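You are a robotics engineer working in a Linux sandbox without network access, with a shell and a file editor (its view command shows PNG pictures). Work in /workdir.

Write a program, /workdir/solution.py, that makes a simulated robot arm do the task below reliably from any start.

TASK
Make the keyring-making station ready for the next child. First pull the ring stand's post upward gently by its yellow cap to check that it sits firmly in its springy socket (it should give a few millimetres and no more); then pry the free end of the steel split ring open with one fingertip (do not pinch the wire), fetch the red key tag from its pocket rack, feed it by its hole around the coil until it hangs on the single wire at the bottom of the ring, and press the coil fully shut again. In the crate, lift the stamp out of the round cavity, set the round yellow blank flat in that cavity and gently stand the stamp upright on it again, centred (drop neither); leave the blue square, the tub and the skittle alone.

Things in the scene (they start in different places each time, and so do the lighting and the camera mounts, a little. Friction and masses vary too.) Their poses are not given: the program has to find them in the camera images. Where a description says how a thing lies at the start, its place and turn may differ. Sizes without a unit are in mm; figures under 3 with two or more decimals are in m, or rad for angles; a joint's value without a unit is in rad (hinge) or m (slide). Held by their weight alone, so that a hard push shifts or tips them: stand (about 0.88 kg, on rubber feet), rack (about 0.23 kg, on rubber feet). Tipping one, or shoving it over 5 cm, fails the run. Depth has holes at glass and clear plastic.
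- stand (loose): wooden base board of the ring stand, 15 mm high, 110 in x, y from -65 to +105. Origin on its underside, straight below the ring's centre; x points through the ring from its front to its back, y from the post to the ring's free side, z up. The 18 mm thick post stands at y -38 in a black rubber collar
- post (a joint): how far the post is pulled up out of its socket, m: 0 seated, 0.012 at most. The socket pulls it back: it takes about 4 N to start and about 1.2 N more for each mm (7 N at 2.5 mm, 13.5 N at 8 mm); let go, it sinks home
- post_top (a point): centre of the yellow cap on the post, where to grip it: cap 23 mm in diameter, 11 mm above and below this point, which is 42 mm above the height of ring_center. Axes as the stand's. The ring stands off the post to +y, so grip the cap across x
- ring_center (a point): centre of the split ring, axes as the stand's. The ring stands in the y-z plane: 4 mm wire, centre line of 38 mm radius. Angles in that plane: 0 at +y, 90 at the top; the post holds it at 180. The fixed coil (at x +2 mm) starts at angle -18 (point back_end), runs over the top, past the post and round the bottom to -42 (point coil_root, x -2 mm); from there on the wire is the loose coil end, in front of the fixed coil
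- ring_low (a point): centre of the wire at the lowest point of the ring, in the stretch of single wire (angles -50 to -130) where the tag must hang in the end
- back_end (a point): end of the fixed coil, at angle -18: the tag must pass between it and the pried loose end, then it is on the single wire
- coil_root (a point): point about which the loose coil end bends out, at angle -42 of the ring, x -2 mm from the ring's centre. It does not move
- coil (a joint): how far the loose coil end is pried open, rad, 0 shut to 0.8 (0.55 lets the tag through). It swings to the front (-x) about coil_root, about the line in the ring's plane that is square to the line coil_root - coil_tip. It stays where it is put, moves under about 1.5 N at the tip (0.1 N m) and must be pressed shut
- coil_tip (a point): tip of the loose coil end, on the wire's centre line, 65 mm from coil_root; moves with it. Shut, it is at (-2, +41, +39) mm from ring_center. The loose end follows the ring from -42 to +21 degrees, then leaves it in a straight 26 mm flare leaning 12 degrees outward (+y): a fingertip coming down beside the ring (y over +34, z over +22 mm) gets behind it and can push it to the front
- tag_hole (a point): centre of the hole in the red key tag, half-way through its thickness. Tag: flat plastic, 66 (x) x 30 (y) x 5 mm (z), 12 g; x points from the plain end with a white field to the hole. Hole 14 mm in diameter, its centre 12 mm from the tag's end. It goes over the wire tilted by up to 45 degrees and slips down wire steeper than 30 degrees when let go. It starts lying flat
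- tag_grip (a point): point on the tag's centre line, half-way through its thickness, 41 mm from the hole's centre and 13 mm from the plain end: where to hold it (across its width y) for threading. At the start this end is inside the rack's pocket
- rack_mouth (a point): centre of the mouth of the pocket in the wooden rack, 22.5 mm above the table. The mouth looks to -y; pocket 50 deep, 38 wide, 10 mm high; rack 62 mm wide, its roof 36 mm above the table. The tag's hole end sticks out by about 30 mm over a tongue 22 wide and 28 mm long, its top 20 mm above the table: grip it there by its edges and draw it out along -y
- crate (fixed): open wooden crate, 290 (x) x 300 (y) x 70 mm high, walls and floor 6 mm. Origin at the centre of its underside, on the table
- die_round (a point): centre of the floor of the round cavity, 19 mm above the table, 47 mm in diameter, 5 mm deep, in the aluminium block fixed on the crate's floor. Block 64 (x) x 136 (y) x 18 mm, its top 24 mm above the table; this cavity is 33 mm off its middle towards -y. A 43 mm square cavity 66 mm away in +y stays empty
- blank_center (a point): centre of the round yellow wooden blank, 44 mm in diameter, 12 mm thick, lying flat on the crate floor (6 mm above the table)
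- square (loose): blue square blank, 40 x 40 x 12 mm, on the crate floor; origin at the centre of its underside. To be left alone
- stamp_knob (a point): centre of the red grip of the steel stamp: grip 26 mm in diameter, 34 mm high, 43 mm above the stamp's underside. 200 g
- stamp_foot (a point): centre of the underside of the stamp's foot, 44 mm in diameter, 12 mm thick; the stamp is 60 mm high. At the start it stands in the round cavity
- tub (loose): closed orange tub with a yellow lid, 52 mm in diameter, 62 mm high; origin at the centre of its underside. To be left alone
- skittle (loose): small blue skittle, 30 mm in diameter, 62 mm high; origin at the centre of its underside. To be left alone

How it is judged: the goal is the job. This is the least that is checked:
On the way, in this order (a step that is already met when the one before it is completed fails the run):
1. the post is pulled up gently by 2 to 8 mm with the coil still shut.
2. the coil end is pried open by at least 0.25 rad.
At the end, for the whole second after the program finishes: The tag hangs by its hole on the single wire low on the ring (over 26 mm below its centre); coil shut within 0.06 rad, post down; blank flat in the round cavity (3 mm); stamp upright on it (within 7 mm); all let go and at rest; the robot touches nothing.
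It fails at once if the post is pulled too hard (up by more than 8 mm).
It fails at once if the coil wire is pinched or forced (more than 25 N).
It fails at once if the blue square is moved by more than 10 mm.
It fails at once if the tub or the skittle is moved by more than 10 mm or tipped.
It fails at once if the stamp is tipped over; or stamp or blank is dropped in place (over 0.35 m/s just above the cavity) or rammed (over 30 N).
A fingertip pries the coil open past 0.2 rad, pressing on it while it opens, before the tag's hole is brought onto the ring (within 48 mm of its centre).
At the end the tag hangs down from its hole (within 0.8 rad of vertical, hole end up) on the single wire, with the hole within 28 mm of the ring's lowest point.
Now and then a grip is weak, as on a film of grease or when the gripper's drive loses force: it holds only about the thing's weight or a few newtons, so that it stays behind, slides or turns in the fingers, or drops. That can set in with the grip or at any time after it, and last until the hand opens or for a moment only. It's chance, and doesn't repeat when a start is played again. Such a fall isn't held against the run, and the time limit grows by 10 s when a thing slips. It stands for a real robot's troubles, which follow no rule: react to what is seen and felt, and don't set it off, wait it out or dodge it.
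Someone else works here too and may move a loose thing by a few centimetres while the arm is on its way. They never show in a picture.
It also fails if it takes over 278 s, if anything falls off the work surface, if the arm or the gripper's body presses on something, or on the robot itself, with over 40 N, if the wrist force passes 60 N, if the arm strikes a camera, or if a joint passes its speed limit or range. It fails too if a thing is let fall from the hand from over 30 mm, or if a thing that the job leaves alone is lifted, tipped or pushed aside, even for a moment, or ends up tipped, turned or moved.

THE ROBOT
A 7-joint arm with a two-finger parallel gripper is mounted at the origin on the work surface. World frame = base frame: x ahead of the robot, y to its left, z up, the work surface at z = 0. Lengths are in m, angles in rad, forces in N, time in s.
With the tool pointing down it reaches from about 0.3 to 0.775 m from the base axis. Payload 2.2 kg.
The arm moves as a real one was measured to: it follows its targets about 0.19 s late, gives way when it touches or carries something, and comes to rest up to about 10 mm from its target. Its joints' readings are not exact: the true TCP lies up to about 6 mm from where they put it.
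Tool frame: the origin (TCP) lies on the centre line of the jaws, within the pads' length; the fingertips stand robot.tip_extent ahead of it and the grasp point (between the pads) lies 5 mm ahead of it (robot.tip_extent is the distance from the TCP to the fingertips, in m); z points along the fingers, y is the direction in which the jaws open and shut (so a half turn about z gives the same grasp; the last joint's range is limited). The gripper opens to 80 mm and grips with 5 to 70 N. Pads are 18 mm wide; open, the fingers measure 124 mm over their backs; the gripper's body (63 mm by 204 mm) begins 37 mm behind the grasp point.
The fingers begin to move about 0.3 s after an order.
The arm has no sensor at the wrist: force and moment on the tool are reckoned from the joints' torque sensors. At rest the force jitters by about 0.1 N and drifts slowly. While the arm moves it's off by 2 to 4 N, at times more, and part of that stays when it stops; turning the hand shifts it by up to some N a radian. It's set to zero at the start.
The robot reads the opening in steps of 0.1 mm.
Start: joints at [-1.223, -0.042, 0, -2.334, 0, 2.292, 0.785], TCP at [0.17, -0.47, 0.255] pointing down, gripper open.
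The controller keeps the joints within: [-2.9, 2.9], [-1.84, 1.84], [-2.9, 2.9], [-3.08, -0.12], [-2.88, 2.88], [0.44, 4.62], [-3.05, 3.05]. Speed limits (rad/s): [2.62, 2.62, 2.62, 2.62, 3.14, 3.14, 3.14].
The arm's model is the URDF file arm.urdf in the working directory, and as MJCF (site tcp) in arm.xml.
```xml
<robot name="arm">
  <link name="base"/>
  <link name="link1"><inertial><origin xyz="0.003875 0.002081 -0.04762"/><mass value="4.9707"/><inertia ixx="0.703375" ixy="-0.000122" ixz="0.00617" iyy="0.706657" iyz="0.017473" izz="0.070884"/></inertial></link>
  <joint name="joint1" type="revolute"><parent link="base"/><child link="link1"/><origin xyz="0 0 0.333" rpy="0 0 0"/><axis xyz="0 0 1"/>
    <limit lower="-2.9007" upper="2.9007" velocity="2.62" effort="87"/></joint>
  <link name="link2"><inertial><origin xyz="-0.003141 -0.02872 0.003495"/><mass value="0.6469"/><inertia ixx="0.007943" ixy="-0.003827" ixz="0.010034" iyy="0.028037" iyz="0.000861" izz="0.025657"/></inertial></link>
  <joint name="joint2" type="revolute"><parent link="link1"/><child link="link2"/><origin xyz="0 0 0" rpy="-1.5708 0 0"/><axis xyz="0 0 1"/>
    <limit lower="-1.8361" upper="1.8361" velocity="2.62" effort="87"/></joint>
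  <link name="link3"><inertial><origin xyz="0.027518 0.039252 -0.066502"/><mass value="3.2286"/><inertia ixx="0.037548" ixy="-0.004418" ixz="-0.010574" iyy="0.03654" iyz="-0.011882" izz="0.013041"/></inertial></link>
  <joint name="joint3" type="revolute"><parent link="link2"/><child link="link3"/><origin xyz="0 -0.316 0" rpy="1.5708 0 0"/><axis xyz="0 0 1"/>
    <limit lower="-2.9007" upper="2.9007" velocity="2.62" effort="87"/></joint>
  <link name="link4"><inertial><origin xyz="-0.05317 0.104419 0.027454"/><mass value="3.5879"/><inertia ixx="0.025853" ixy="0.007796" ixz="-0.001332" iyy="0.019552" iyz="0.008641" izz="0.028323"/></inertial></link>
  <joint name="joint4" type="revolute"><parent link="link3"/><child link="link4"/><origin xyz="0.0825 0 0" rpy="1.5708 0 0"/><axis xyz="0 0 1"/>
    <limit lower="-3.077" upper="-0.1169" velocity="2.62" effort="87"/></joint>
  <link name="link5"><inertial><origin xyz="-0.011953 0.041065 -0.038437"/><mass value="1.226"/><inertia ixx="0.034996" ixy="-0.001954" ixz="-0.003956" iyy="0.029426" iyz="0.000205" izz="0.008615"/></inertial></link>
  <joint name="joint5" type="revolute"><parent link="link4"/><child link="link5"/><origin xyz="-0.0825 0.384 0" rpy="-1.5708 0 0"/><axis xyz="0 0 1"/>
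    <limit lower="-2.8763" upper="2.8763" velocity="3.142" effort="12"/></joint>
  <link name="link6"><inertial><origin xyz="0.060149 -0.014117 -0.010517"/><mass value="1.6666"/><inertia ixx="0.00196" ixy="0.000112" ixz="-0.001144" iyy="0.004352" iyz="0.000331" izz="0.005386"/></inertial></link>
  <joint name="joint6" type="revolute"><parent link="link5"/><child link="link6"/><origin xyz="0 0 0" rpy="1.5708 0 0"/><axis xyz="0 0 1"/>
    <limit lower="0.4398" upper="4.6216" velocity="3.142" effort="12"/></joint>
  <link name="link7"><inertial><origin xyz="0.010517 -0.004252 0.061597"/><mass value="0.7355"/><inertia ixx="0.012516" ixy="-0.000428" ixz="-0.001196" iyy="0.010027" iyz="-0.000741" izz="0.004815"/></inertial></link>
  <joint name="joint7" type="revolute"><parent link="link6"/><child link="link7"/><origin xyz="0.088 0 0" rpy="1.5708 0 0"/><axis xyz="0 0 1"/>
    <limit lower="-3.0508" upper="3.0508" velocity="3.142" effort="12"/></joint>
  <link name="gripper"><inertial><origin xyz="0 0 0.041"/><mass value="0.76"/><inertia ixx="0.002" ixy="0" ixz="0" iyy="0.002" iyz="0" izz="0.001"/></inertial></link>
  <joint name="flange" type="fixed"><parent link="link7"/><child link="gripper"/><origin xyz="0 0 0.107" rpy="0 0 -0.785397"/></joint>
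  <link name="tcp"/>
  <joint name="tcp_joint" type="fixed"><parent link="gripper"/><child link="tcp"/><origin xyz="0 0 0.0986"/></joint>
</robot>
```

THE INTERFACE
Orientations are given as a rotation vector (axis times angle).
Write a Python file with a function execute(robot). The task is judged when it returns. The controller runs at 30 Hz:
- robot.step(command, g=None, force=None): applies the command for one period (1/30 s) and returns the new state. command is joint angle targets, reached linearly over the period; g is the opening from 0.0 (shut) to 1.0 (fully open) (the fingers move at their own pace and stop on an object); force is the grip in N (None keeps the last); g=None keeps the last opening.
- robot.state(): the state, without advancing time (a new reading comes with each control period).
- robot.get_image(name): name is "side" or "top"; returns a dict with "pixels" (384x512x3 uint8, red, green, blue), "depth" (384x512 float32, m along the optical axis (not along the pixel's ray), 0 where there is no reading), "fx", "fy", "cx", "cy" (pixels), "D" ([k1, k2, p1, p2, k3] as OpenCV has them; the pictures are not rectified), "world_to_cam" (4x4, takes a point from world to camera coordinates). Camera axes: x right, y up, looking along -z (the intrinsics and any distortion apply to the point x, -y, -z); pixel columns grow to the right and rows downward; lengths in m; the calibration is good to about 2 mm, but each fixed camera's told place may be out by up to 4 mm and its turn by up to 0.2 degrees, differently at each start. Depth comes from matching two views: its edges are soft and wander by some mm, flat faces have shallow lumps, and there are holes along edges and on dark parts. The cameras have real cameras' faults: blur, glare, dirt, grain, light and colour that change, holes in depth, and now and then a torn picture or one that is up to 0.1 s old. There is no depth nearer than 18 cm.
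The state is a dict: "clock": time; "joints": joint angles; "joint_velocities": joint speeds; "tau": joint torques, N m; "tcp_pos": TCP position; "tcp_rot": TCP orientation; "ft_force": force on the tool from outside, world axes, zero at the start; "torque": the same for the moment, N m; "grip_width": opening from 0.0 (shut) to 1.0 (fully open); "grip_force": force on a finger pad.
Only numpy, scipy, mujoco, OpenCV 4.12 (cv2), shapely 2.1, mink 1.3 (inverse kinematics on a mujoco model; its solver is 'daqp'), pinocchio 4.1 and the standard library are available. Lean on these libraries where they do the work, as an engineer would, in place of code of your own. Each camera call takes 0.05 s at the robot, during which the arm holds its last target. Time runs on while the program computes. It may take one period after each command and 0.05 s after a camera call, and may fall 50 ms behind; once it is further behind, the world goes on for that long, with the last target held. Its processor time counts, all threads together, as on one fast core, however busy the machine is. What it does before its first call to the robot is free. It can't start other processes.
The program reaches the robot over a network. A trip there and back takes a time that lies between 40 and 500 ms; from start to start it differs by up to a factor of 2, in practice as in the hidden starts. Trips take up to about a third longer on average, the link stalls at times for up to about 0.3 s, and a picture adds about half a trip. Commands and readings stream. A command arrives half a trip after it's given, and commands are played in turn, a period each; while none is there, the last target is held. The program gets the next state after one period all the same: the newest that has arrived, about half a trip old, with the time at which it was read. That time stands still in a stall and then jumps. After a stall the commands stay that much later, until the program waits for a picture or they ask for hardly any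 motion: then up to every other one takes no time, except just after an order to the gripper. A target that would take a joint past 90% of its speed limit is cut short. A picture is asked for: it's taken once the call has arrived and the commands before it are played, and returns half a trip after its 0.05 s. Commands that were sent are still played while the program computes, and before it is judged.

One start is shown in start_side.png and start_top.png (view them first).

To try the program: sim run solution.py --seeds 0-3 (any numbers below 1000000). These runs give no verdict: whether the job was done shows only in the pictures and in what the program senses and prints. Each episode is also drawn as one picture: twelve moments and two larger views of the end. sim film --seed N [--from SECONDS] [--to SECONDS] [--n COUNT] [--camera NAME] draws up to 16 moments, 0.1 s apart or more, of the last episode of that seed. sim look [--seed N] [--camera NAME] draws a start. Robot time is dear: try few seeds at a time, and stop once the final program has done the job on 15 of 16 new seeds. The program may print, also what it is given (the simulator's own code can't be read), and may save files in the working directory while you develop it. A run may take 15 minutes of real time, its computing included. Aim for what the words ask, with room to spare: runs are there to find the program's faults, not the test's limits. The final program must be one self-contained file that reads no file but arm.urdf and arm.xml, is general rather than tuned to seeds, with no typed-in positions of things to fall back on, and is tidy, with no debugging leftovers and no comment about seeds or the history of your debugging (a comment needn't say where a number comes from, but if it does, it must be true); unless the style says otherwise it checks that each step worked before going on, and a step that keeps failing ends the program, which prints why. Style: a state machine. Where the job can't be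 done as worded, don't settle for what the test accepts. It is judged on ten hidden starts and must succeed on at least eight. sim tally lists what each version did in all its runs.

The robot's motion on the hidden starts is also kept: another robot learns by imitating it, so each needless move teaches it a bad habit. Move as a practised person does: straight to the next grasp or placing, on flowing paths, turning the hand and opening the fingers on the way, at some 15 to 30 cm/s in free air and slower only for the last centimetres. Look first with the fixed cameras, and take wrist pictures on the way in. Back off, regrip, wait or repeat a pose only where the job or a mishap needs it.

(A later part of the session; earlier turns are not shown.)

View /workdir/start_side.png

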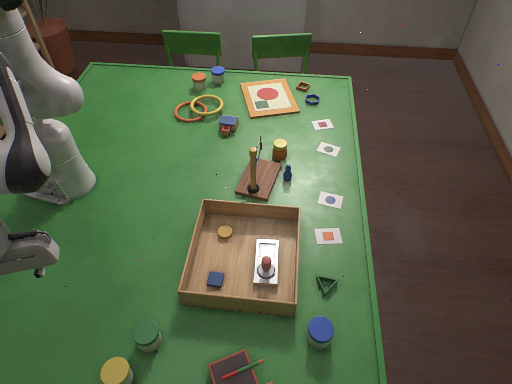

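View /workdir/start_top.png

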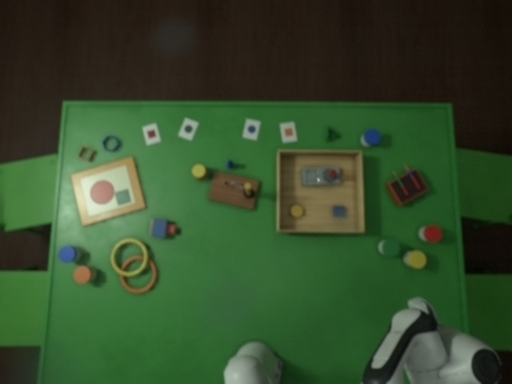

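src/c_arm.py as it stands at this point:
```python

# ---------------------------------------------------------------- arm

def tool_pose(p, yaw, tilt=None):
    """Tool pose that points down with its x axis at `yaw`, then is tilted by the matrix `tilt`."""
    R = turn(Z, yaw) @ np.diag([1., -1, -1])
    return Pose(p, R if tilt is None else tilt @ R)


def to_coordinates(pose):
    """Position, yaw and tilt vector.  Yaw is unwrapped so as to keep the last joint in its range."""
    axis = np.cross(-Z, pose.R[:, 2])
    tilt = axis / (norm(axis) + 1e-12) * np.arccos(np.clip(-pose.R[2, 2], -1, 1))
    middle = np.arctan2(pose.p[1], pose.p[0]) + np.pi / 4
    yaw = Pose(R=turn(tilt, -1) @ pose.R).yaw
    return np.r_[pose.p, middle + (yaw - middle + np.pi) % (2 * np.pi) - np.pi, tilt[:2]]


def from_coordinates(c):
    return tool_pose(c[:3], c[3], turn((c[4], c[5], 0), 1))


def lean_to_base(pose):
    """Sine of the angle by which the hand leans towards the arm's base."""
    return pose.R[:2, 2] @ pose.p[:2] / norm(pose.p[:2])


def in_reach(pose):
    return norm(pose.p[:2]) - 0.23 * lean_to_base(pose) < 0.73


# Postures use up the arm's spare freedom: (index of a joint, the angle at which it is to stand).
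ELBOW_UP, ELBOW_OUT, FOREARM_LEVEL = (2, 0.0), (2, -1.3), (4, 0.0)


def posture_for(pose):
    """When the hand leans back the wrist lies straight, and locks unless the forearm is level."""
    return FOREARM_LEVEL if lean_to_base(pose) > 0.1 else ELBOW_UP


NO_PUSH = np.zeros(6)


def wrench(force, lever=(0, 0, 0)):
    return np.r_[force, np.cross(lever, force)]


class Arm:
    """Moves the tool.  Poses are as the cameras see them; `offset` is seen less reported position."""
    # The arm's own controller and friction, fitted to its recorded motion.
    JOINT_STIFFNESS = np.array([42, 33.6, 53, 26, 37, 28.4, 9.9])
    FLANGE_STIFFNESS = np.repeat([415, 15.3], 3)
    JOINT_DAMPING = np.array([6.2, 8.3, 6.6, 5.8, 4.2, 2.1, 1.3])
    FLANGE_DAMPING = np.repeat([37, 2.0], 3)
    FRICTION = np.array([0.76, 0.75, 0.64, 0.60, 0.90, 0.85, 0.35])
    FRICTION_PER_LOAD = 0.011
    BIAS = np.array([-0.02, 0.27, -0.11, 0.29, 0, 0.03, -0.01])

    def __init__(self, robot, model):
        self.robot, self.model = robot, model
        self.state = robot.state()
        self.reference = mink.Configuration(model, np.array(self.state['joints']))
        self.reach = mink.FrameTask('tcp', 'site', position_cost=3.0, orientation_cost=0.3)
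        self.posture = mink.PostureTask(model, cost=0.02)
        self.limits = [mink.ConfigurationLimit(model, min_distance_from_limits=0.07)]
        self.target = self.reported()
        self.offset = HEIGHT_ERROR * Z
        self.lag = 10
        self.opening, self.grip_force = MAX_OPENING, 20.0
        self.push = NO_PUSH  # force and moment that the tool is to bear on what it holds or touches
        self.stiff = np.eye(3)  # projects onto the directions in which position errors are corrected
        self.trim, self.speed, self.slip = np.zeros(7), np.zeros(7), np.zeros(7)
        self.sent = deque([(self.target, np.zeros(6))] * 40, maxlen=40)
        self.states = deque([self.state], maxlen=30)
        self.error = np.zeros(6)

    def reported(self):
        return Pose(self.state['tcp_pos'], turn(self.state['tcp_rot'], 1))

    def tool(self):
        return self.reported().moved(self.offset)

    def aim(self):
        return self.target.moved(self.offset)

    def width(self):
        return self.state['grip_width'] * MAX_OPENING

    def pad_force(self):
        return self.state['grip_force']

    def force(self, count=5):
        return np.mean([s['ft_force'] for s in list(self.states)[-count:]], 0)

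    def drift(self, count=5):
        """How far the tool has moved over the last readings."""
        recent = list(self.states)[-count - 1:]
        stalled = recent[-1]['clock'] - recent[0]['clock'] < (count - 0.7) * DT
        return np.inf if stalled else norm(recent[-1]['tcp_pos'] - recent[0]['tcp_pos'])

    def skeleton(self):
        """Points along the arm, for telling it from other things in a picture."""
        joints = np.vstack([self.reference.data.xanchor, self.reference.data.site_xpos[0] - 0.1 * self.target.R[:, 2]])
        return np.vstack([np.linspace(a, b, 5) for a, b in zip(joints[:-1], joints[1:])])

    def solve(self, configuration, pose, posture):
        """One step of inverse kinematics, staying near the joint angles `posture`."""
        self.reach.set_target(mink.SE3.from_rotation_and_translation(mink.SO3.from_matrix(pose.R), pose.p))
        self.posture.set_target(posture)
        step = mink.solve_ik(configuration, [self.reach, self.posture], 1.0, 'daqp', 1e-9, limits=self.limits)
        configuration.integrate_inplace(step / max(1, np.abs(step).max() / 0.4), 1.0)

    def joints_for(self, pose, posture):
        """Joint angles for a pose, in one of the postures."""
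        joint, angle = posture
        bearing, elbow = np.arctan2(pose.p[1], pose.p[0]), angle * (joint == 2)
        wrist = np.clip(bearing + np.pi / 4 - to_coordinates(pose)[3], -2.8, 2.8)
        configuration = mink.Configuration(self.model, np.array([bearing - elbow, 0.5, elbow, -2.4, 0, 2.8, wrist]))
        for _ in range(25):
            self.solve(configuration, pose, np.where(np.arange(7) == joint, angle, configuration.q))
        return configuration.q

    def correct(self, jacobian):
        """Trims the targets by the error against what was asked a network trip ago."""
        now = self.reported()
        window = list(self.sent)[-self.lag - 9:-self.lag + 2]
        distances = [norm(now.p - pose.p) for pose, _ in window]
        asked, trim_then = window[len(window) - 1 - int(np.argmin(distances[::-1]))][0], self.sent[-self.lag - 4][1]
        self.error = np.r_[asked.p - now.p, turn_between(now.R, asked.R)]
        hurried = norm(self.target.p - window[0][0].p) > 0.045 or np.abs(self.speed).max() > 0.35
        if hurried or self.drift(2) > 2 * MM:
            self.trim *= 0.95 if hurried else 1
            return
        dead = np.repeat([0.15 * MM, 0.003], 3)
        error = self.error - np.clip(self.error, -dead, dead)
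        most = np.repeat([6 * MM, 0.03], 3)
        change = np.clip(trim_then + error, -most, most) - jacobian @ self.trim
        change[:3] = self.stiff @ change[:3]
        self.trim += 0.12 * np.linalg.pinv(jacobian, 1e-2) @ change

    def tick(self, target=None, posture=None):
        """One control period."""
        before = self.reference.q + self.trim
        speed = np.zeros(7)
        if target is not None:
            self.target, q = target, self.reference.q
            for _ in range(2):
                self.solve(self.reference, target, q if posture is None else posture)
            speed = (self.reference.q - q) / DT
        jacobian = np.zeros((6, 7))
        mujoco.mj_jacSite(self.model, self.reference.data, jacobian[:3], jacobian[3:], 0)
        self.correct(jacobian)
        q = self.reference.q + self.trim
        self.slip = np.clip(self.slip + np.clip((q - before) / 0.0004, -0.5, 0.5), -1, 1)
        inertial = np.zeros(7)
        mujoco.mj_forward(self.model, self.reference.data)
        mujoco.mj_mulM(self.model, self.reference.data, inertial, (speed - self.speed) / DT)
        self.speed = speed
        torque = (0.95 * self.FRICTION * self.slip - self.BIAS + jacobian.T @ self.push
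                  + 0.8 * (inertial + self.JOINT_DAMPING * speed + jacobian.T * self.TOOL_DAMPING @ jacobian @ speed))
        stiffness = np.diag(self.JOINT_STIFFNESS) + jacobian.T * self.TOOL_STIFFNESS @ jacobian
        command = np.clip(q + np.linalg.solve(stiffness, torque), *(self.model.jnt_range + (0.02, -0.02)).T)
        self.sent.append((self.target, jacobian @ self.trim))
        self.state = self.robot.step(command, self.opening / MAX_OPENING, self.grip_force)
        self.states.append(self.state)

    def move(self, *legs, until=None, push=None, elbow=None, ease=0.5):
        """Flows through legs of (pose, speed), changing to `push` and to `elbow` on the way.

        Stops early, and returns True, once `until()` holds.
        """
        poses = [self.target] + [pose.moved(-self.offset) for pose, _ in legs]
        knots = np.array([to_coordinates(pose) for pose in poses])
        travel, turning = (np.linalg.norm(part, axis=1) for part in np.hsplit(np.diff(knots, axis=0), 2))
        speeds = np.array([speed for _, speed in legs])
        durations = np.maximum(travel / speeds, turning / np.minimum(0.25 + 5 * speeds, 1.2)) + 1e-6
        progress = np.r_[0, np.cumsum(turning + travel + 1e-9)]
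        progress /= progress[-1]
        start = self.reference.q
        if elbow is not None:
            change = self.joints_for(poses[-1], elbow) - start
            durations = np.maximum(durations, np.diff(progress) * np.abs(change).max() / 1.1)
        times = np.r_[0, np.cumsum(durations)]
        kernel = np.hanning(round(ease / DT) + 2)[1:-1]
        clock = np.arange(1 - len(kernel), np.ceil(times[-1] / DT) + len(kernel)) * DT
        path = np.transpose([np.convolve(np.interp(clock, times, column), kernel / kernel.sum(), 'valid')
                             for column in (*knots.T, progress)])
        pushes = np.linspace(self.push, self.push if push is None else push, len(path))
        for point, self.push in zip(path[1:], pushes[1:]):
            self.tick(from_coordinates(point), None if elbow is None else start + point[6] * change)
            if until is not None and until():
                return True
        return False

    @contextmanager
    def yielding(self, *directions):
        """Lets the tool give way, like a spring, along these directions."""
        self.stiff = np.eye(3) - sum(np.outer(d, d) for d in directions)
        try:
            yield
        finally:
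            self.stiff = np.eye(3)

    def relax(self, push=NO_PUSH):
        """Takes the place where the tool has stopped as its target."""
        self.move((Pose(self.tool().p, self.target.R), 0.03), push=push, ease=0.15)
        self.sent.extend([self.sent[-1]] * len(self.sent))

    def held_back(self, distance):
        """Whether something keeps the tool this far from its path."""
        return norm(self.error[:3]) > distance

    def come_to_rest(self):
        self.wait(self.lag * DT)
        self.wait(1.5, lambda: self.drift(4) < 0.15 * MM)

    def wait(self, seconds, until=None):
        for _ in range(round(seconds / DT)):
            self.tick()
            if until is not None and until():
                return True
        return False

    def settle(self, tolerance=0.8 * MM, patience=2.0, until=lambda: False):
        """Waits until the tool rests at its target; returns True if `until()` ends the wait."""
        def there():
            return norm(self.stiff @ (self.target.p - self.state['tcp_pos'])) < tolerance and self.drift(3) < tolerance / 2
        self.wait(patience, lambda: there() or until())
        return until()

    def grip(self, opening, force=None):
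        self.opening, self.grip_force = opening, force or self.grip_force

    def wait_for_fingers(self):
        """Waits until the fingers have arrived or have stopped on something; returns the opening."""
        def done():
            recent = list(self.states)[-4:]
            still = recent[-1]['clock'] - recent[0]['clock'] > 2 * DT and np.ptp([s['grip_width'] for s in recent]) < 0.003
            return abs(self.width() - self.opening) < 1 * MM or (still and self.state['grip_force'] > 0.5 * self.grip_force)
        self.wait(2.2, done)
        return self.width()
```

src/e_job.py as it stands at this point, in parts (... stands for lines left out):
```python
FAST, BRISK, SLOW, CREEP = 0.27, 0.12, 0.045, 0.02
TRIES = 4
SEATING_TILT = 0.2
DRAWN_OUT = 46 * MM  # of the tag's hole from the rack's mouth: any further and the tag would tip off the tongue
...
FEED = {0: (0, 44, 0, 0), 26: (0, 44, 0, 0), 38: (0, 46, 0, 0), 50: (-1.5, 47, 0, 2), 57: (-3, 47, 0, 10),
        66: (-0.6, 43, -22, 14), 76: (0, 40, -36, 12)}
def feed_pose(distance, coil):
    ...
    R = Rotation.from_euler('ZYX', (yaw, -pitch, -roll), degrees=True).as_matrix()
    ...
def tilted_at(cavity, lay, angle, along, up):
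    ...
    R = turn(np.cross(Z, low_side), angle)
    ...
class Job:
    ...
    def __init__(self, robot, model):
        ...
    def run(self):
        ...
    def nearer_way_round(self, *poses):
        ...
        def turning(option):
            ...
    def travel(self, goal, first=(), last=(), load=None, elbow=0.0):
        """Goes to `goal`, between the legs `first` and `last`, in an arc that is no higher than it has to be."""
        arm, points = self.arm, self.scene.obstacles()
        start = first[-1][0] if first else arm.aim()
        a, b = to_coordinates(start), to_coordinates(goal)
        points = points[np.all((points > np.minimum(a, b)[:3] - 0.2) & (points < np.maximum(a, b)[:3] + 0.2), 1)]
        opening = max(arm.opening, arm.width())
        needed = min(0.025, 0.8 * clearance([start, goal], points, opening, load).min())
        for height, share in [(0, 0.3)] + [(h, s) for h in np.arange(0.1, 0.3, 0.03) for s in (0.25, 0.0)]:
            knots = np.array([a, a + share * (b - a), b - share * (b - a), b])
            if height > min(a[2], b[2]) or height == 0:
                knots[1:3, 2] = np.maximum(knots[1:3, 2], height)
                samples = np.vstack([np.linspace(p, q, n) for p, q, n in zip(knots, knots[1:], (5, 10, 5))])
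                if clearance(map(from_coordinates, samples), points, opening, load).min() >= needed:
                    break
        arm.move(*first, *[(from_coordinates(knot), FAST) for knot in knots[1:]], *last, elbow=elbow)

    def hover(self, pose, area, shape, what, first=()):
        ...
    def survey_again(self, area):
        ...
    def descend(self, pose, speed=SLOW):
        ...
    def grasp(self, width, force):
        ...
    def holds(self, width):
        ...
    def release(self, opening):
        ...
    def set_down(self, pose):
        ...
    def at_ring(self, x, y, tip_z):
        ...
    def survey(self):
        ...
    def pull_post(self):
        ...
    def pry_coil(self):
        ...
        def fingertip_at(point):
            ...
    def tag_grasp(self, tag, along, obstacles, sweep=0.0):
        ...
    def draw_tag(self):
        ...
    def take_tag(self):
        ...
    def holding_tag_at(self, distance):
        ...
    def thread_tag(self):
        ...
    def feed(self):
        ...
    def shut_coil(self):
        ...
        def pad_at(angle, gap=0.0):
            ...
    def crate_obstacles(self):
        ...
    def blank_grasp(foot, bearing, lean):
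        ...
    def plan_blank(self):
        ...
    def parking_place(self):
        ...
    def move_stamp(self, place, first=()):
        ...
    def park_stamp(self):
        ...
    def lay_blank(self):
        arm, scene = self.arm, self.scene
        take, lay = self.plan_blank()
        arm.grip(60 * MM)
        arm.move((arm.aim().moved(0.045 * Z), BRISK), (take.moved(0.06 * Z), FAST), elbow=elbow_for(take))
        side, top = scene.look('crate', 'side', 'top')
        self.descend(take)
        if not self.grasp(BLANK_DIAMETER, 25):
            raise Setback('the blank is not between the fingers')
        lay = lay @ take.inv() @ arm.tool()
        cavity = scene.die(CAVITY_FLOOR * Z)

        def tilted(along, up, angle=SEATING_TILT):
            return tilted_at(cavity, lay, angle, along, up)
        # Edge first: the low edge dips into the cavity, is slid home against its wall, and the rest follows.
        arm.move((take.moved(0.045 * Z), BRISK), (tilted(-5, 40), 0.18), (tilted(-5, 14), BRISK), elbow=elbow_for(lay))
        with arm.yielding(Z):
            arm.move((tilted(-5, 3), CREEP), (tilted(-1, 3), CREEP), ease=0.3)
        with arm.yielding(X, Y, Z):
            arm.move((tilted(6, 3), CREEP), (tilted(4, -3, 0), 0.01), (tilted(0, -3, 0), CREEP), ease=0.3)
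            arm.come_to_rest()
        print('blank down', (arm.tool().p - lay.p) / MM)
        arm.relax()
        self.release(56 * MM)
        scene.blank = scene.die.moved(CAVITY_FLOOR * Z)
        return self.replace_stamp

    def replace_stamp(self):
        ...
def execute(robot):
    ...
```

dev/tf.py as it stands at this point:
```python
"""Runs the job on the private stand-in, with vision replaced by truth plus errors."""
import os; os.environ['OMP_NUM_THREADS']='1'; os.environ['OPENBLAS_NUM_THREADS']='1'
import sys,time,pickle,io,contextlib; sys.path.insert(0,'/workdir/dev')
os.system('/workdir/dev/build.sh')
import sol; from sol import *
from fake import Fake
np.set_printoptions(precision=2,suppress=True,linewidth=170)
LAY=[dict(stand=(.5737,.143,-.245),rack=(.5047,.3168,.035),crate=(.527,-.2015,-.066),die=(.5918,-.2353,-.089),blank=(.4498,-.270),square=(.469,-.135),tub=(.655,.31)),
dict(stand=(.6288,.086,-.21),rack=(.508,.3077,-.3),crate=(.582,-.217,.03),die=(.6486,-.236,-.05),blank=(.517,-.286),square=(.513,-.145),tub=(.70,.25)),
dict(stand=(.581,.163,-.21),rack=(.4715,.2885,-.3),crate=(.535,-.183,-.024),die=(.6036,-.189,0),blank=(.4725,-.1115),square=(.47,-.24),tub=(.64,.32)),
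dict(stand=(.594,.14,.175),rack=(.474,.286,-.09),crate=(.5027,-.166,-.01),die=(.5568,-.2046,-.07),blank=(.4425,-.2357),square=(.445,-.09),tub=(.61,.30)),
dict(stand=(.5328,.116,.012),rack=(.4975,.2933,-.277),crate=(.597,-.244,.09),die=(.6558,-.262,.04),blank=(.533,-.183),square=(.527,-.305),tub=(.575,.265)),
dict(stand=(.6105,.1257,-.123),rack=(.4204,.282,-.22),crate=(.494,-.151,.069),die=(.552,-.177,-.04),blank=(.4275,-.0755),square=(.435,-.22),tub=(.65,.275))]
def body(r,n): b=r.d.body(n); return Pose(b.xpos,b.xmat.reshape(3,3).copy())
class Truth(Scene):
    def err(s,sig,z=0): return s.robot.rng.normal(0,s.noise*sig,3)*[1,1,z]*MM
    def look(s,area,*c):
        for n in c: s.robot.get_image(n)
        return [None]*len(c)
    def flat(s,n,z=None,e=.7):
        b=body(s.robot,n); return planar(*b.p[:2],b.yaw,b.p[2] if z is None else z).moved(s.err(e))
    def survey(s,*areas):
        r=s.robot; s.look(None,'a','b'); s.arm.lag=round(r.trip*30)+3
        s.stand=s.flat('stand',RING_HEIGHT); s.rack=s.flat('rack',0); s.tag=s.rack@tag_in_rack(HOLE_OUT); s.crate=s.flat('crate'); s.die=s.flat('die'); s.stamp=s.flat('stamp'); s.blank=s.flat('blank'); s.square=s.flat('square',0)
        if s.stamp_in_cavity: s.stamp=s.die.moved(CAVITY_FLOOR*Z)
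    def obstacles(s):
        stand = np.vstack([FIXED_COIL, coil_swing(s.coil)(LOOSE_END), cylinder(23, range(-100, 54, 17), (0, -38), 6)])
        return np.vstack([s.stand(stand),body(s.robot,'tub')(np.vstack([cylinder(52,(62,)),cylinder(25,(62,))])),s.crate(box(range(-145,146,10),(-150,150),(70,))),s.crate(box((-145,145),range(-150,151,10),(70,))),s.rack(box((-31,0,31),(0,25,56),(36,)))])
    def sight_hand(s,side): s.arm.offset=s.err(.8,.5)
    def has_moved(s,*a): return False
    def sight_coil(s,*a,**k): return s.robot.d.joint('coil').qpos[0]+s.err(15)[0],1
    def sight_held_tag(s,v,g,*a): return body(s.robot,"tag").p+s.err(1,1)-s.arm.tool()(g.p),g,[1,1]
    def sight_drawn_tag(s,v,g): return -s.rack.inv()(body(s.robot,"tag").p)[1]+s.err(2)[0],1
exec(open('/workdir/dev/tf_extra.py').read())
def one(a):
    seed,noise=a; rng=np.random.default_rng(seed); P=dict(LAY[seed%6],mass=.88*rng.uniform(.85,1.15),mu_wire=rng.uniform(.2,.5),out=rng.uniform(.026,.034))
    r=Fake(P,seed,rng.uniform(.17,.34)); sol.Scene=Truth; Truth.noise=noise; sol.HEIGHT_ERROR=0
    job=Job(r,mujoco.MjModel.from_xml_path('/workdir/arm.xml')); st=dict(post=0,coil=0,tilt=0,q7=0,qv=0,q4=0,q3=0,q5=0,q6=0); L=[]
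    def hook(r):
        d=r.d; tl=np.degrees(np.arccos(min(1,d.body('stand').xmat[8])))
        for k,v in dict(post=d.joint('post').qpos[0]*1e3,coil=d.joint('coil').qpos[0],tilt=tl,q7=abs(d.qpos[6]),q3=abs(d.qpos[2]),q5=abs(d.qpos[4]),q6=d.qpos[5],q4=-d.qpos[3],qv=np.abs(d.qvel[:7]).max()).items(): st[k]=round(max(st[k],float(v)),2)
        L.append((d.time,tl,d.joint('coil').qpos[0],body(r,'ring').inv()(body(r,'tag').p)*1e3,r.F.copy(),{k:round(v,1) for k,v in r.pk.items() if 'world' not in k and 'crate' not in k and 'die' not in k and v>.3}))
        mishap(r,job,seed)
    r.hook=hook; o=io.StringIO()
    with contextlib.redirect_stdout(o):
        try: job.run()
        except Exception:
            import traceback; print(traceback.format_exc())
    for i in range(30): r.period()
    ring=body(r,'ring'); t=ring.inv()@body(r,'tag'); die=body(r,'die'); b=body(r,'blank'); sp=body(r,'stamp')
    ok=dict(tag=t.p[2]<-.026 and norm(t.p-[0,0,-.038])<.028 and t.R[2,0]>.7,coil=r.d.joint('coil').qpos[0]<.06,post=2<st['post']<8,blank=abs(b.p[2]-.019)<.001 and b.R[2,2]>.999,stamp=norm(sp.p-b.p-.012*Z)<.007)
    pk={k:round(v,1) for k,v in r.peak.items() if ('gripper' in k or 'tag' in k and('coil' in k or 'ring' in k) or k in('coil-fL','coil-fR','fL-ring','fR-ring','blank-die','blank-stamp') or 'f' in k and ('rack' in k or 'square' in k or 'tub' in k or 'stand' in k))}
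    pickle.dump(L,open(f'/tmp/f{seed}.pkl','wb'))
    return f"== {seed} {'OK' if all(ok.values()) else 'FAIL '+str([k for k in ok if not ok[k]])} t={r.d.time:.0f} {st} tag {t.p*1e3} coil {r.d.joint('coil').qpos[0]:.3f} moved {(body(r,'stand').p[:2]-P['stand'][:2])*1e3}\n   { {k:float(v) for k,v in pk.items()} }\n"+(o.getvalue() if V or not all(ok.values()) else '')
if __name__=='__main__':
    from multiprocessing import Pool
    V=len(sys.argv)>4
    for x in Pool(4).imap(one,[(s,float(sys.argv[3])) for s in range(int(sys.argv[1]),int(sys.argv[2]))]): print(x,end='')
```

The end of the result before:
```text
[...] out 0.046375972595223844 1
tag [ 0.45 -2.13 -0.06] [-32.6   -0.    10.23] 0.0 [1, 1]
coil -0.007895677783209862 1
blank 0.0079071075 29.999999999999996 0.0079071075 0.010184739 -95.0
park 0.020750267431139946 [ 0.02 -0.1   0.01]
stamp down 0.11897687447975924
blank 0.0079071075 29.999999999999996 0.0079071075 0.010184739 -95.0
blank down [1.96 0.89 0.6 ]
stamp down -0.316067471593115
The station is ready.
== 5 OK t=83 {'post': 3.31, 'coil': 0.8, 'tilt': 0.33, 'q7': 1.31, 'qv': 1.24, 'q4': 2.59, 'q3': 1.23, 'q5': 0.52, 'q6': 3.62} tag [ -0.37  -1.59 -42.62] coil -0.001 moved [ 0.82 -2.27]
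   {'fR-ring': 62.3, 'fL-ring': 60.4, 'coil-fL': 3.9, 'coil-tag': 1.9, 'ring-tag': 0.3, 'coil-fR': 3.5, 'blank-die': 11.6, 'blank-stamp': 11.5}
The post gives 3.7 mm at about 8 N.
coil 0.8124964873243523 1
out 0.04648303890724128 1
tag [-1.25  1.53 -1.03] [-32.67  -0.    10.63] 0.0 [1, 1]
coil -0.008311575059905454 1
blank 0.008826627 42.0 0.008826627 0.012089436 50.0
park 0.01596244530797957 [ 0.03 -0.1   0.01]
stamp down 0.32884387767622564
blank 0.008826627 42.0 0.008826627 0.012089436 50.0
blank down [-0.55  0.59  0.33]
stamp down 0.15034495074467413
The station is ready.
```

```bash
cd /workdir; export OMP_NUM_THREADS=1 OPENBLAS_NUM_THREADS=1; python - <<'E'
exec(open('dev/ed.py').read())
between(C,"def posture_for","NO_PUSH =","")
between(C,"def lean_to_base","# Postures use",'''def in_reach(pose):
    return norm((pose.p - 0.23 * pose.R[:, 2])[:2]) < 0.73


''')
sub(C,"(4, 0.0)\n\n\nNO_PUSH","(4, 0.0)\nNO_PUSH")
sub(C,"    def correct(",'''    def posture_for(self, pose):
        """A wrist that lies straight locks, unless the forearm is level."""
        return ELBOW_UP if self.joints_for(pose, ELBOW_UP)[5] < np.pi - 0.4 else FOREARM_LEVEL

    def correct(''')
sub(J,"posture=posture_for","posture=arm.posture_for"); sub(J,"pose, posture_for(pose)","pose, self.arm.posture_for(pose)")
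sub(J,"        print('blank down', (arm.tool().p - lay.p) / MM)","        print('blank down', (arm.tool().p - lay.p) / MM, arm.reference.q)")
E
python dev/tf.py 0 6 1 v 2>&1 | cut -c1-230 | grep -E "==|blank"
```

```text
== 0 OK t=78 {'post': 3.54, 'coil': 0.79, 'tilt': 0.52, 'q7': 1.73, 'qv': 1.3, 'q4': 2.64, 'q3': 1.23, 'q5': 0.77, 'q6': 3.63} tag [ -0.62   1.17 -42.66] coil -0.000 moved [ 0.89 -1.87]
   {'fR-ring': 62.7, 'fL-ring': 60.7, 'coil-fL': 2.0, 'ring-tag': 0.3, 'coil-fR': 4.8, 'blank-die': 11.4, 'blank-stamp': 11.3}
blank 0.0077198423 46.0 0.0077198423 0.012448479 95.0
blank 0.0077198423 46.0 0.0077198423 0.012448479 95.0
blank down [ 2.92 -1.45  0.94] [ 0.3   0.96 -0.6  -2.17  0.17  3.63 -1.7 ]
== 1 OK t=87 {'post': 3.29, 'coil': 0.79, 'tilt': 0.72, 'q7': 1.95, 'qv': 1.27, 'q4': 2.54, 'q3': 1.2, 'q5': 0.67, 'q6': 3.57} tag [ -1.57  -2.98 -42.65] coil -0.000 moved [ 2.62 -1.35]
   {'fR-ring': 62.7, 'fL-ring': 61.1, 'coil-fL': 1.9, 'ring-tag': 0.6, 'coil-fR': 3.0, 'blank-die': 10.4, 'blank-stamp': 10.2}
blank 0.007714137 38.0 0.007714137 0.010744051 100.0
blank 0.007714137 38.0 0.007714137 0.010744051 100.0
blank down [1.05 0.69 1.11] [ 0.06  0.89 -0.4  -1.96  0.06  3.4  -1.88]
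== 2 OK t=85 {'post': 2.72, 'coil': 0.78, 'tilt': 1.15, 'q7': 2.11, 'qv': 1.41, 'q4': 2.65, 'q3': 1.71, 'q5': 1.42, 'q6': 3.45} tag [  0.76   1.32 -42.43] coil -0.000 moved [-1.74 -1.75]
   {'fR-ring': 62.3, 'fL-ring': 60.6, 'coil-fL': 2.0, 'ring-tag': 3.2, 'coil-fR': 3.5, 'blank-die': 11.6, 'blank-stamp': 11.5}
blank 0.007728433 38.0 0.007728433 0.011119835 -100.0
blank 0.007728433 38.0 0.007728433 0.011119835 -100.0
blank down [0.83 0.49 0.64] [-0.5   0.69  0.17 -1.95  1.31  2.68 -1.42]
== 3 OK t=84 {'post': 2.41, 'coil': 0.74, 'tilt': 1.62, 'q7': 1.15, 'qv': 1.29, 'q4': 2.6, 'q3': 1.27, 'q5': 0.75, 'q6': 3.96} tag [ -4.06   1.63 -42.44] coil -0.000 moved [-1.51 -0.63]
   {'fR-ring': 62.3, 'fL-ring': 60.6, 'coil-fL': 2.1, 'ring-tag': 1.4, 'coil-fR': 3.7, 'blank-die': 9.9, 'blank-stamp': 9.7}
blank 0.007030352 34.0 0.007030352 0.009158759 -29.999999999999996
blank 0.007030352 34.0 0.007030352 0.009158759 -29.999999999999996
blank down [-0.46 -0.34  0.13] [-0.24  0.85 -0.03 -1.54 -0.28  1.86  0.4 ]
== 4 OK t=84 {'post': 3.2, 'coil': 0.79, 'tilt': 0.09, 'q7': 2.14, 'qv': 1.53, 'q4': 2.82, 'q3': 1.61, 'q5': 1.53, 'q6': 3.85} tag [ -0.8    1.19 -42.74] coil -0.001 moved [-0.68 -0.97]
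   {'fL-ring': 60.6, 'fR-ring': 60.7, 'coil-fL': 1.9, 'ring-tag': 0.8, 'coil-fR': 3.3, 'blank-die': 8.4, 'blank-stamp': 8.2}
blank 0.0079071075 29.999999999999996 0.0079071075 0.010184739 -95.0
blank 0.0079071075 29.999999999999996 0.0079071075 0.010184739 -95.0
blank down [2.04 0.92 0.61] [-0.58  0.87  0.16 -1.61  0.68  2.52 -1.04]
== 5 OK t=83 {'post': 3.31, 'coil': 0.8, 'tilt': 0.33, 'q7': 1.31, 'qv': 1.24, 'q4': 2.59, 'q3': 1.23, 'q5': 0.52, 'q6': 3.62} tag [ -0.37  -1.59 -42.62] coil -0.001 moved [ 0.82 -2.27]
   {'fR-ring': 62.3, 'fL-ring': 60.4, 'coil-fL': 3.9, 'coil-tag': 1.9, 'ring-tag': 0.3, 'coil-fR': 3.5, 'blank-die': 11.6, 'blank-stamp': 11.5}
blank 0.008826627 42.0 0.008826627 0.012089436 50.0
blank 0.008826627 42.0 0.008826627 0.012089436 50.0
blank down [-0.55  0.59  0.33] [-0.22  0.96 -0.02 -1.36 -0.2   1.61  0.54]
```

```bash
cd /workdir; export OMP_NUM_THREADS=1 OPENBLAS_NUM_THREADS=1; sed -i "s/if 'world' not in k and 'crate' not in k and 'die' not in k and v>.3}))/if 'world' not in k and 'crate' not in k and 'die' not in k and v>.3},d.qpos[:7].copy(),d.site_xpos[0].copy()))/" dev/tf.py; python dev/tf.py 2 3 1 >/dev/null; python - <<'E'
import pickle,numpy as np
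np.set_printoptions(precision=2,suppress=True)
L=pickle.load(open('/tmp/f2.pkl','rb'))
for l in L[1100:2400:15]: print(round(l[0],1),l[6],l[7])
E
```

```text
36.7 [ 1.51  0.87 -1.08 -2.43 -0.26  3.44 -1.05] [0.54 0.21 0.11]
37.2 [ 1.5   0.92 -1.07 -2.4  -0.24  3.43 -1.04] [0.54 0.21 0.11]
37.7 [ 1.54  0.96 -1.07 -2.35 -0.21  3.27 -1.01] [0.55 0.21 0.1 ]
38.2 [ 1.54  0.96 -1.06 -2.31 -0.19  3.16 -0.99] [0.55 0.21 0.1 ]
38.7 [ 1.54  0.94 -1.05 -2.25 -0.15  2.97 -0.96] [0.55 0.21 0.1 ]
39.2 [ 1.51  0.94 -1.02 -2.17 -0.1   2.79 -0.93] [0.56 0.21 0.1 ]
39.7 [ 1.47  0.94 -0.99 -2.08 -0.05  2.63 -0.89] [0.56 0.21 0.1 ]
40.2 [ 1.42  0.94 -0.96 -2.    0.    2.5  -0.85] [0.56 0.21 0.09]
40.7 [ 1.4   0.94 -0.95 -1.96  0.03  2.44 -0.83] [0.57 0.21 0.09]
41.2 [ 1.4   0.94 -0.95 -1.96  0.03  2.44 -0.83] [0.57 0.21 0.09]
41.7 [ 1.4   0.94 -0.95 -1.96  0.03  2.44 -0.83] [0.57 0.21 0.09]
42.2 [ 1.4   0.94 -0.95 -1.96  0.03  2.44 -0.83] [0.57 0.21 0.09]
42.7 [ 1.42  0.93 -0.96 -1.96  0.03  2.42 -0.83] [0.56 0.22 0.1 ]
43.2 [ 1.45  0.91 -0.98 -1.95  0.02  2.38 -0.82] [0.56 0.23 0.11]
43.7 [ 1.42  0.86 -0.95 -1.96  0.01  2.39 -0.77] [0.56 0.23 0.12]
44.2 [ 1.1   0.59 -0.67 -1.96 -0.08  2.4  -0.49] [0.57 0.23 0.14]
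44.7 [ 0.64  0.45 -0.24 -1.94 -0.05  2.37 -0.28] [0.57 0.24 0.16]
45.2 [ 0.37  0.4  -0.01 -1.98  0.01  2.38 -0.22] [0.57 0.22 0.16]
45.7 [ 0.34  0.39 -0.   -2.    0.    2.4  -0.23] [0.57 0.2  0.16]
46.2 [ 0.34  0.41 -0.   -1.97  0.    2.37 -0.24] [0.58 0.2  0.16]
46.7 [ 0.33  0.43 -0.   -1.91  0.    2.33 -0.25] [0.59 0.2  0.17]
47.2 [ 0.32  0.46 -0.01 -1.84  0.01  2.3  -0.27] [0.61 0.2  0.18]
47.7 [ 0.31  0.48 -0.01 -1.8   0.01  2.28 -0.27] [0.62 0.2  0.18]
48.2 [ 0.31  0.49 -0.01 -1.79  0.01  2.28 -0.28] [0.62 0.2  0.18]
48.7 [ 0.31  0.49 -0.01 -1.79  0.01  2.28 -0.28] [0.62 0.2  0.18]
49.2 [ 0.31  0.49 -0.01 -1.78  0.01  2.28 -0.28] [0.63 0.2  0.18]
49.7 [ 0.31  0.44 -0.01 -1.81  0.01  2.25 -0.27] [0.62 0.2  0.2 ]
50.2 [ 0.31  0.42 -0.01 -1.8   0.01  2.22 -0.27] [0.62 0.2  0.22]
50.7 [ 0.28  0.39 -0.01 -1.83  0.    2.22 -0.32] [0.62 0.17 0.22]
51.2 [ 0.08  0.28 -0.01 -1.92  0.    2.2  -0.58] [0.61 0.04 0.25]
51.7 [-0.12  0.28 -0.02 -1.94  0.01  2.22 -0.86] [ 0.61 -0.09  0.24]
52.2 [-0.27  0.47 -0.01 -1.93  0.    2.41 -1.02] [ 0.6  -0.17  0.14]
52.7 [-0.3   0.55 -0.   -1.9   0.    2.45 -1.07] [ 0.6  -0.19  0.11]
53.2 [-0.3   0.55 -0.   -1.9   0.    2.45 -1.07] [ 0.6  -0.19  0.11]
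53.7 [-0.3   0.62 -0.   -1.89  0.    2.51 -1.07] [ 0.6  -0.19  0.08]
54.2 [-0.3   0.63 -0.   -1.89  0.    2.52 -1.07] [ 0.6  -0.19  0.07]
54.7 [-0.3   0.63 -0.   -1.89  0.    2.52 -1.07] [ 0.6  -0.19  0.07]
55.2 [-0.3   0.63  0.   -1.89  0.    2.52 -1.07] [ 0.6  -0.19  0.07]
55.7 [-0.3   0.62  0.   -1.89  0.    2.51 -1.07] [ 0.6  -0.19  0.08]
56.2 [-0.36  0.56 -0.01 -1.97  0.01  2.53 -1.13] [ 0.57 -0.22  0.09]
56.7 [-0.42  0.55 -0.02 -2.04  0.02  2.6  -1.21] [ 0.54 -0.25  0.07]
57.2 [-0.42  0.56 -0.02 -2.04  0.02  2.6  -1.21] [ 0.54 -0.25  0.07]
57.7 [-0.42  0.56 -0.02 -2.04  0.02  2.6  -1.21] [ 0.54 -0.25  0.06]
58.2 [-0.42  0.56 -0.02 -2.04  0.02  2.6  -1.21] [ 0.54 -0.25  0.06]
58.7 [-0.42  0.58 -0.02 -2.04  0.02  2.61 -1.21] [ 0.54 -0.25  0.06]
59.2 [-0.42  0.58 -0.02 -2.04  0.02  2.61 -1.21] [ 0.54 -0.25  0.06]
59.7 [-0.42  0.58 -0.02 -2.04  0.02  2.61 -1.21] [ 0.54 -0.25  0.06]
60.2 [-0.42  0.58 -0.02 -2.04  0.02  2.61 -1.21] [ 0.54 -0.25  0.06]
60.7 [-0.42  0.56 -0.02 -2.04  0.02  2.6  -1.21] [ 0.54 -0.25  0.06]
61.2 [-0.4   0.48 -0.01 -2.04  0.09  2.37 -1.42] [ 0.52 -0.22  0.1 ]
61.7 [-0.35  0.51  0.   -1.99  0.23  2.   -1.91] [ 0.49 -0.14  0.09]
62.2 [-0.33  0.54  0.   -1.96  0.28  1.88 -2.08] [ 0.47 -0.11  0.09]
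62.7 [-0.33  0.54  0.   -1.96  0.28  1.88 -2.08] [ 0.47 -0.11  0.09]
63.2 [-0.33  0.59  0.   -1.96  0.29  1.92 -2.09] [ 0.47 -0.11  0.07]
63.7 [-0.33  0.66  0.   -1.94  0.29  1.97 -2.11] [ 0.47 -0.11  0.03]
64.2 [-0.33  0.67  0.   -1.93  0.3   1.98 -2.11] [ 0.47 -0.11  0.03]
64.7 [-0.33  0.67  0.   -1.93  0.3   1.98 -2.11] [ 0.47 -0.11  0.03]
65.2 [-0.33  0.67  0.   -1.93  0.3   1.98 -2.11] [ 0.47 -0.11  0.03]
65.7 [-0.33  0.59 -0.   -1.95  0.29  1.93 -2.07] [ 0.48 -0.11  0.06]
66.2 [-0.29  0.54 -0.05 -2.    0.39  2.13 -1.72] [ 0.51 -0.13  0.07]
66.7 [-0.26  0.53 -0.09 -2.03  0.57  2.37 -1.37] [ 0.55 -0.16  0.08]
67.2 [-0.27  0.55 -0.07 -2.03  0.83  2.59 -1.1 ] [ 0.58 -0.18  0.08]
67.7 [-0.31  0.63 -0.   -1.98  1.01  2.7  -1.06] [ 0.6  -0.19  0.06]
68.2 [-0.32  0.65  0.   -1.97  1.02  2.71 -1.07] [ 0.6  -0.19  0.05]
68.7 [-0.32  0.67  0.01 -1.95  1.03  2.72 -1.08] [ 0.6  -0.19  0.04]
69.2 [-0.32  0.67  0.01 -1.95  1.02  2.72 -1.07] [ 0.61 -0.19  0.04]
69.7 [-0.38  0.67  0.07 -1.95  1.12  2.72 -1.18] [ 0.61 -0.19  0.04]
70.2 [-0.49  0.68  0.16 -1.95  1.29  2.69 -1.39] [ 0.6  -0.19  0.04]
70.7 [-0.5   0.69  0.17 -1.95  1.31  2.68 -1.42] [ 0.6  -0.19  0.04]
71.2 [-0.5   0.68  0.17 -1.95  1.31  2.68 -1.41] [ 0.6  -0.19  0.04]
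71.7 [-0.5   0.68  0.17 -1.95  1.31  2.68 -1.41] [ 0.6  -0.19  0.04]
72.2 [-0.5   0.65  0.16 -1.97  1.28  2.67 -1.38] [ 0.6  -0.19  0.06]
72.7 [-0.46  0.54  0.11 -2.03  1.01  2.68 -1.29] [ 0.59 -0.2   0.09]
73.2 [-0.42  0.5   0.02 -2.07  0.44  2.66 -1.21] [ 0.56 -0.23  0.09]
73.7 [-0.44  0.49 -0.   -2.05  0.01  2.55 -1.2 ] [ 0.54 -0.25  0.1 ]
74.2 [-0.44  0.49 -0.   -2.05  0.    2.54 -1.2 ] [ 0.54 -0.25  0.1 ]
74.7 [-0.44  0.52 -0.   -2.05  0.    2.57 -1.2 ] [ 0.54 -0.25  0.08]
75.2 [-0.44  0.58 -0.   -2.03  0.    2.61 -1.2 ] [ 0.54 -0.25  0.06]
75.7 [-0.44  0.58 -0.   -2.03  0.    2.61 -1.2 ] [ 0.54 -0.25  0.06]
76.2 [-0.44  0.58 -0.   -2.03  0.    2.61 -1.2 ] [ 0.54 -0.25  0.06]
76.7 [-0.44  0.58 -0.   -2.03  0.    2.61 -1.2 ] [ 0.54 -0.25  0.06]
77.2 [-0.44  0.55 -0.   -2.03  0.    2.59 -1.2 ] [ 0.54 -0.25  0.07]
77.7 [-0.43  0.51  0.   -2.04  0.    2.55 -1.19] [ 0.54 -0.25  0.09]
78.2 [-0.33  0.58  0.02 -1.91 -0.01  2.49 -1.07] [ 0.6  -0.2   0.09]
78.7 [-0.32  0.6   0.02 -1.89 -0.01  2.49 -1.06] [ 0.6  -0.19  0.09]
79.2 [-0.32  0.59  0.02 -1.89 -0.01  2.49 -1.06] [ 0.6  -0.19  0.09]
79.7 [-0.32  0.59  0.02 -1.9  -0.01  2.49 -1.06] [ 0.6  -0.19  0.09]
```

```bash
cd /workdir; python - <<'E'
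import pickle,numpy as np
np.set_printoptions(precision=2,suppress=True)
for k in (2,4):
  L=pickle.load(open(f'/tmp/f{k}.pkl','rb'))
  i=np.argmax([abs(l[6][2]) for l in L]); print(L[i][0])
  for l in L[i-60:i+50:6]: print(round(l[0],1),l[6],l[7])
E
```

```text
30.93333333332574
28.9 [ 1.37 -0.11 -0.92 -2.42 -1.28  2.63 -0.55] [0.5  0.22 0.28]
29.1 [ 1.43 -0.09 -0.98 -2.42 -1.33  2.64 -0.54] [0.5  0.22 0.27]
29.3 [ 1.47 -0.08 -1.03 -2.42 -1.36  2.65 -0.52] [0.5  0.22 0.26]
29.5 [ 1.51 -0.06 -1.07 -2.42 -1.38  2.67 -0.51] [0.5  0.22 0.26]
29.7 [ 1.55 -0.04 -1.11 -2.42 -1.4   2.68 -0.49] [0.5  0.22 0.25]
29.9 [ 1.59 -0.02 -1.16 -2.42 -1.41  2.7  -0.47] [0.5  0.22 0.25]
30.1 [ 1.64 -0.   -1.21 -2.42 -1.42  2.72 -0.46] [0.5  0.22 0.24]
30.3 [ 1.71  0.03 -1.29 -2.42 -1.41  2.75 -0.46] [0.5  0.22 0.24]
30.5 [ 1.79  0.1  -1.38 -2.43 -1.35  2.82 -0.47] [0.5  0.22 0.23]
30.7 [ 1.92  0.34 -1.55 -2.46 -1.13  3.03 -0.57] [0.5  0.22 0.24]
30.9 [ 2.04  0.58 -1.71 -2.48 -0.9   3.23 -0.67] [0.51 0.23 0.28]
31.1 [ 1.99  0.58 -1.59 -2.52 -0.63  3.22 -0.91] [0.51 0.23 0.25]
31.3 [ 1.94  0.58 -1.48 -2.57 -0.35  3.21 -1.14] [0.5  0.22 0.22]
31.5 [ 1.92  0.58 -1.45 -2.57 -0.33  3.21 -1.16] [0.5  0.22 0.21]
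31.7 [ 1.9   0.59 -1.43 -2.57 -0.32  3.22 -1.15] [0.5  0.22 0.21]
31.9 [ 1.88  0.6  -1.41 -2.57 -0.32  3.23 -1.15] [0.5  0.22 0.21]
32.1 [ 1.86  0.61 -1.39 -2.57 -0.31  3.24 -1.14] [0.5  0.22 0.2 ]
32.3 [ 1.84  0.62 -1.37 -2.56 -0.31  3.26 -1.14] [0.5  0.22 0.2 ]
32.5 [ 1.82  0.64 -1.34 -2.56 -0.3   3.28 -1.13] [0.5  0.22 0.19]
Traceback (most recent call last):
  File "<stdin>", line 5, in <module>
IndexError: tuple index out of range
```

```bash
cd /workdir; export OMP_NUM_THREADS=1 OPENBLAS_NUM_THREADS=1; cp src/e_job.py /tmp/e_job.py; python - <<'E'
exec(open('dev/ed.py').read())
sub(J,"                if clearance(map(","                if load: print(height,share,needed,clearance(map(from_coordinates, samples), points, opening, load).round(3)*1000,a,b)\n                if clearance(map(")
E
python dev/tf.py 2 3 1 v | cut -c1-250| head -30;  cp /tmp/e_job.py src/e_job.py
```

```text
== 2 OK t=85 {'post': 2.72, 'coil': 0.78, 'tilt': 1.15, 'q7': 2.11, 'qv': 1.41, 'q4': 2.65, 'q3': 1.71, 'q5': 1.42, 'q6': 3.45} tag [  0.76   1.32 -42.43] coil -0.000 moved [-1.74 -1.75]
   {'fR-ring': 62.3, 'fL-ring': 60.6, 'coil-fL': 2.0, 'ring-tag': 3.2, 'coil-fR': 3.5, 'blank-die': 11.6, 'blank-stamp': 11.5}
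The post gives 4.3 mm at about 8 N.
coil 0.7738283791390956 1
out 0.0507016188152536 1
0 0.3 -0.0025409898 [-3.  7. 16. 26. 30. 30. 33. 37. 40. 43. 44. 37. 30. 23. 17. 17. 10.  5.  9. 14.] [ 0.46  0.25  0.06  1.27 -0.02 -0.05] [ 0.5   0.22  0.15  2.93 -0.16 -0.75]
0.1 0.25 -0.0025409898 [-3.  5. 13. 23. 29. 29. 34. 39. 44. 44. 36. 29. 22. 16. 12. 12.  7.  5. 10. 14.] [ 0.46  0.25  0.06  1.27 -0.02 -0.05] [ 0.5   0.22  0.15  2.93 -0.16 -0.75]
0.1 0.0 -0.0025409898 [-3. -3. -3. -1. -1. -1. 13. 26. 39. 40. 26. 13.  6. 10. 14. 14. 14. 14. 14. 14.] [ 0.46  0.25  0.06  1.27 -0.02 -0.05] [ 0.5   0.22  0.15  2.93 -0.16 -0.75]
0.13 0.25 -0.0025409898 [-3.  5. 15. 22. 37. 37. 42. 45. 39. 33. 27. 22. 17. 13. 10. 10.  6.  6. 11. 14.] [ 0.46  0.25  0.06  1.27 -0.02 -0.05] [ 0.5   0.22  0.15  2.93 -0.16 -0.75]
0.13 0.0 -0.0025409898 [-3. -3. -1. -1. 12. 12. 24. 37. 46. 33. 20. 10. 10. 12. 14. 14. 14. 14. 14. 14.] [ 0.46  0.25  0.06  1.27 -0.02 -0.05] [ 0.5   0.22  0.15  2.93 -0.16 -0.75]
0.16 0.25 -0.0025409898 [-3.  5. 15. 34. 48. 48. 44. 38. 33. 28. 24. 22. 21. 21. 21. 21. 20. 18. 16. 14.] [ 0.46  0.25  0.06  1.27 -0.02 -0.05] [ 0.5   0.22  0.15  2.93 -0.16 -0.75]
0.16 0.0 -0.0025409898 [-3. -2. -1. 16. 41. 41. 49. 48. 41. 30. 23. 20. 21. 22. 21. 21. 20. 18. 16. 14.] [ 0.46  0.25  0.06  1.27 -0.02 -0.05] [ 0.5   0.22  0.15  2.93 -0.16 -0.75]
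0.19 0.25 -0.0025409898 [-3.  8. 20. 48. 57. 57. 53. 50. 48. 46. 46. 46. 46. 46. 46. 46. 38. 30. 22. 14.] [ 0.46  0.25  0.06  1.27 -0.02 -0.05] [ 0.5   0.22  0.15  2.93 -0.16 -0.75]
0.19 0.0 -0.0025409898 [-3. -1.  6. 39. 65. 65. 60. 58. 52. 47. 46. 46. 46. 45. 43. 43. 36. 29. 21. 14.] [ 0.46  0.25  0.06  1.27 -0.02 -0.05] [ 0.5   0.22  0.15  2.93 -0.16 -0.75]
0.22 0.25 -0.0025409898 [-3.  7. 31. 54. 76. 76. 74. 73. 72. 72. 72. 72. 72. 72. 71. 71. 56. 41. 27. 14.] [ 0.46  0.25  0.06  1.27 -0.02 -0.05] [ 0.5   0.22  0.15  2.93 -0.16 -0.75]
0.22 0.0 -0.0025409898 [-3. -1. 21. 60. 81. 81. 78. 77. 73. 72. 72. 72. 71. 68. 64. 64. 52. 39. 27. 14.] [ 0.46  0.25  0.06  1.27 -0.02 -0.05] [ 0.5   0.22  0.15  2.93 -0.16 -0.75]
0.25 0.25 -0.0025409898 [ -3.   7.  45.  65. 100. 100. 100.  99.  99.  99.  99.  99.  98.  97.  96.  96.  74.  53.  33.  14.] [ 0.46  0.25  0.06  1.27 -0.02 -0.05] [ 0.5   0.22  0.15  2.93 -0.16 -0.75]
0.25 0.0 -0.0025409898 [ -3.  -1.  36.  70. 103. 103. 101. 101.  99.  99.  99.  98.  95.  91.  86.  86.  68.  50.  32.  14.] [ 0.46  0.25  0.06  1.27 -0.02 -0.05] [ 0.5   0.22  0.15  2.93 -0.16 -0.75]
0.28 0.25 -0.0025409898 [ -3.   7.  52.  80. 127. 127. 127. 127. 126. 126. 124. 123. 123. 123. 121. 121.  92.  65.  39.  14.] [ 0.46  0.25  0.06  1.27 -0.02 -0.05] [ 0.5   0.22  0.15  2.93 -0.16 -0.75]
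0.28 0.0 -0.0025409898 [ -3.  -1.  51.  84. 128. 128. 127. 128. 127. 126. 124. 123. 120. 114. 108. 108.  84.  61.  38.  14.] [ 0.46  0.25  0.06  1.27 -0.02 -0.05] [ 0.5   0.22  0.15  2.93 -0.16 -0.75]
tag [-4.36 -0.14 -3.31] [-36.83  -0.    10.46] 0.0 [1, 1]
coil -0.004261518094332712 1
blank 0.007728433 38.0 0.007728433 0.011119835 -100.0
park 0.016255108639597893 [ 0.01 -0.07  0.01]
stamp down 0.2797005388444629
blank 0.007728433 38.0 0.007728433 0.011119835 -100.0
blank down [0.83 0.49 0.64] [-0.5   0.69  0.17 -1.95  1.31  2.68 -1.42]
stamp down -0.05140444644062547
The station is ready.
```

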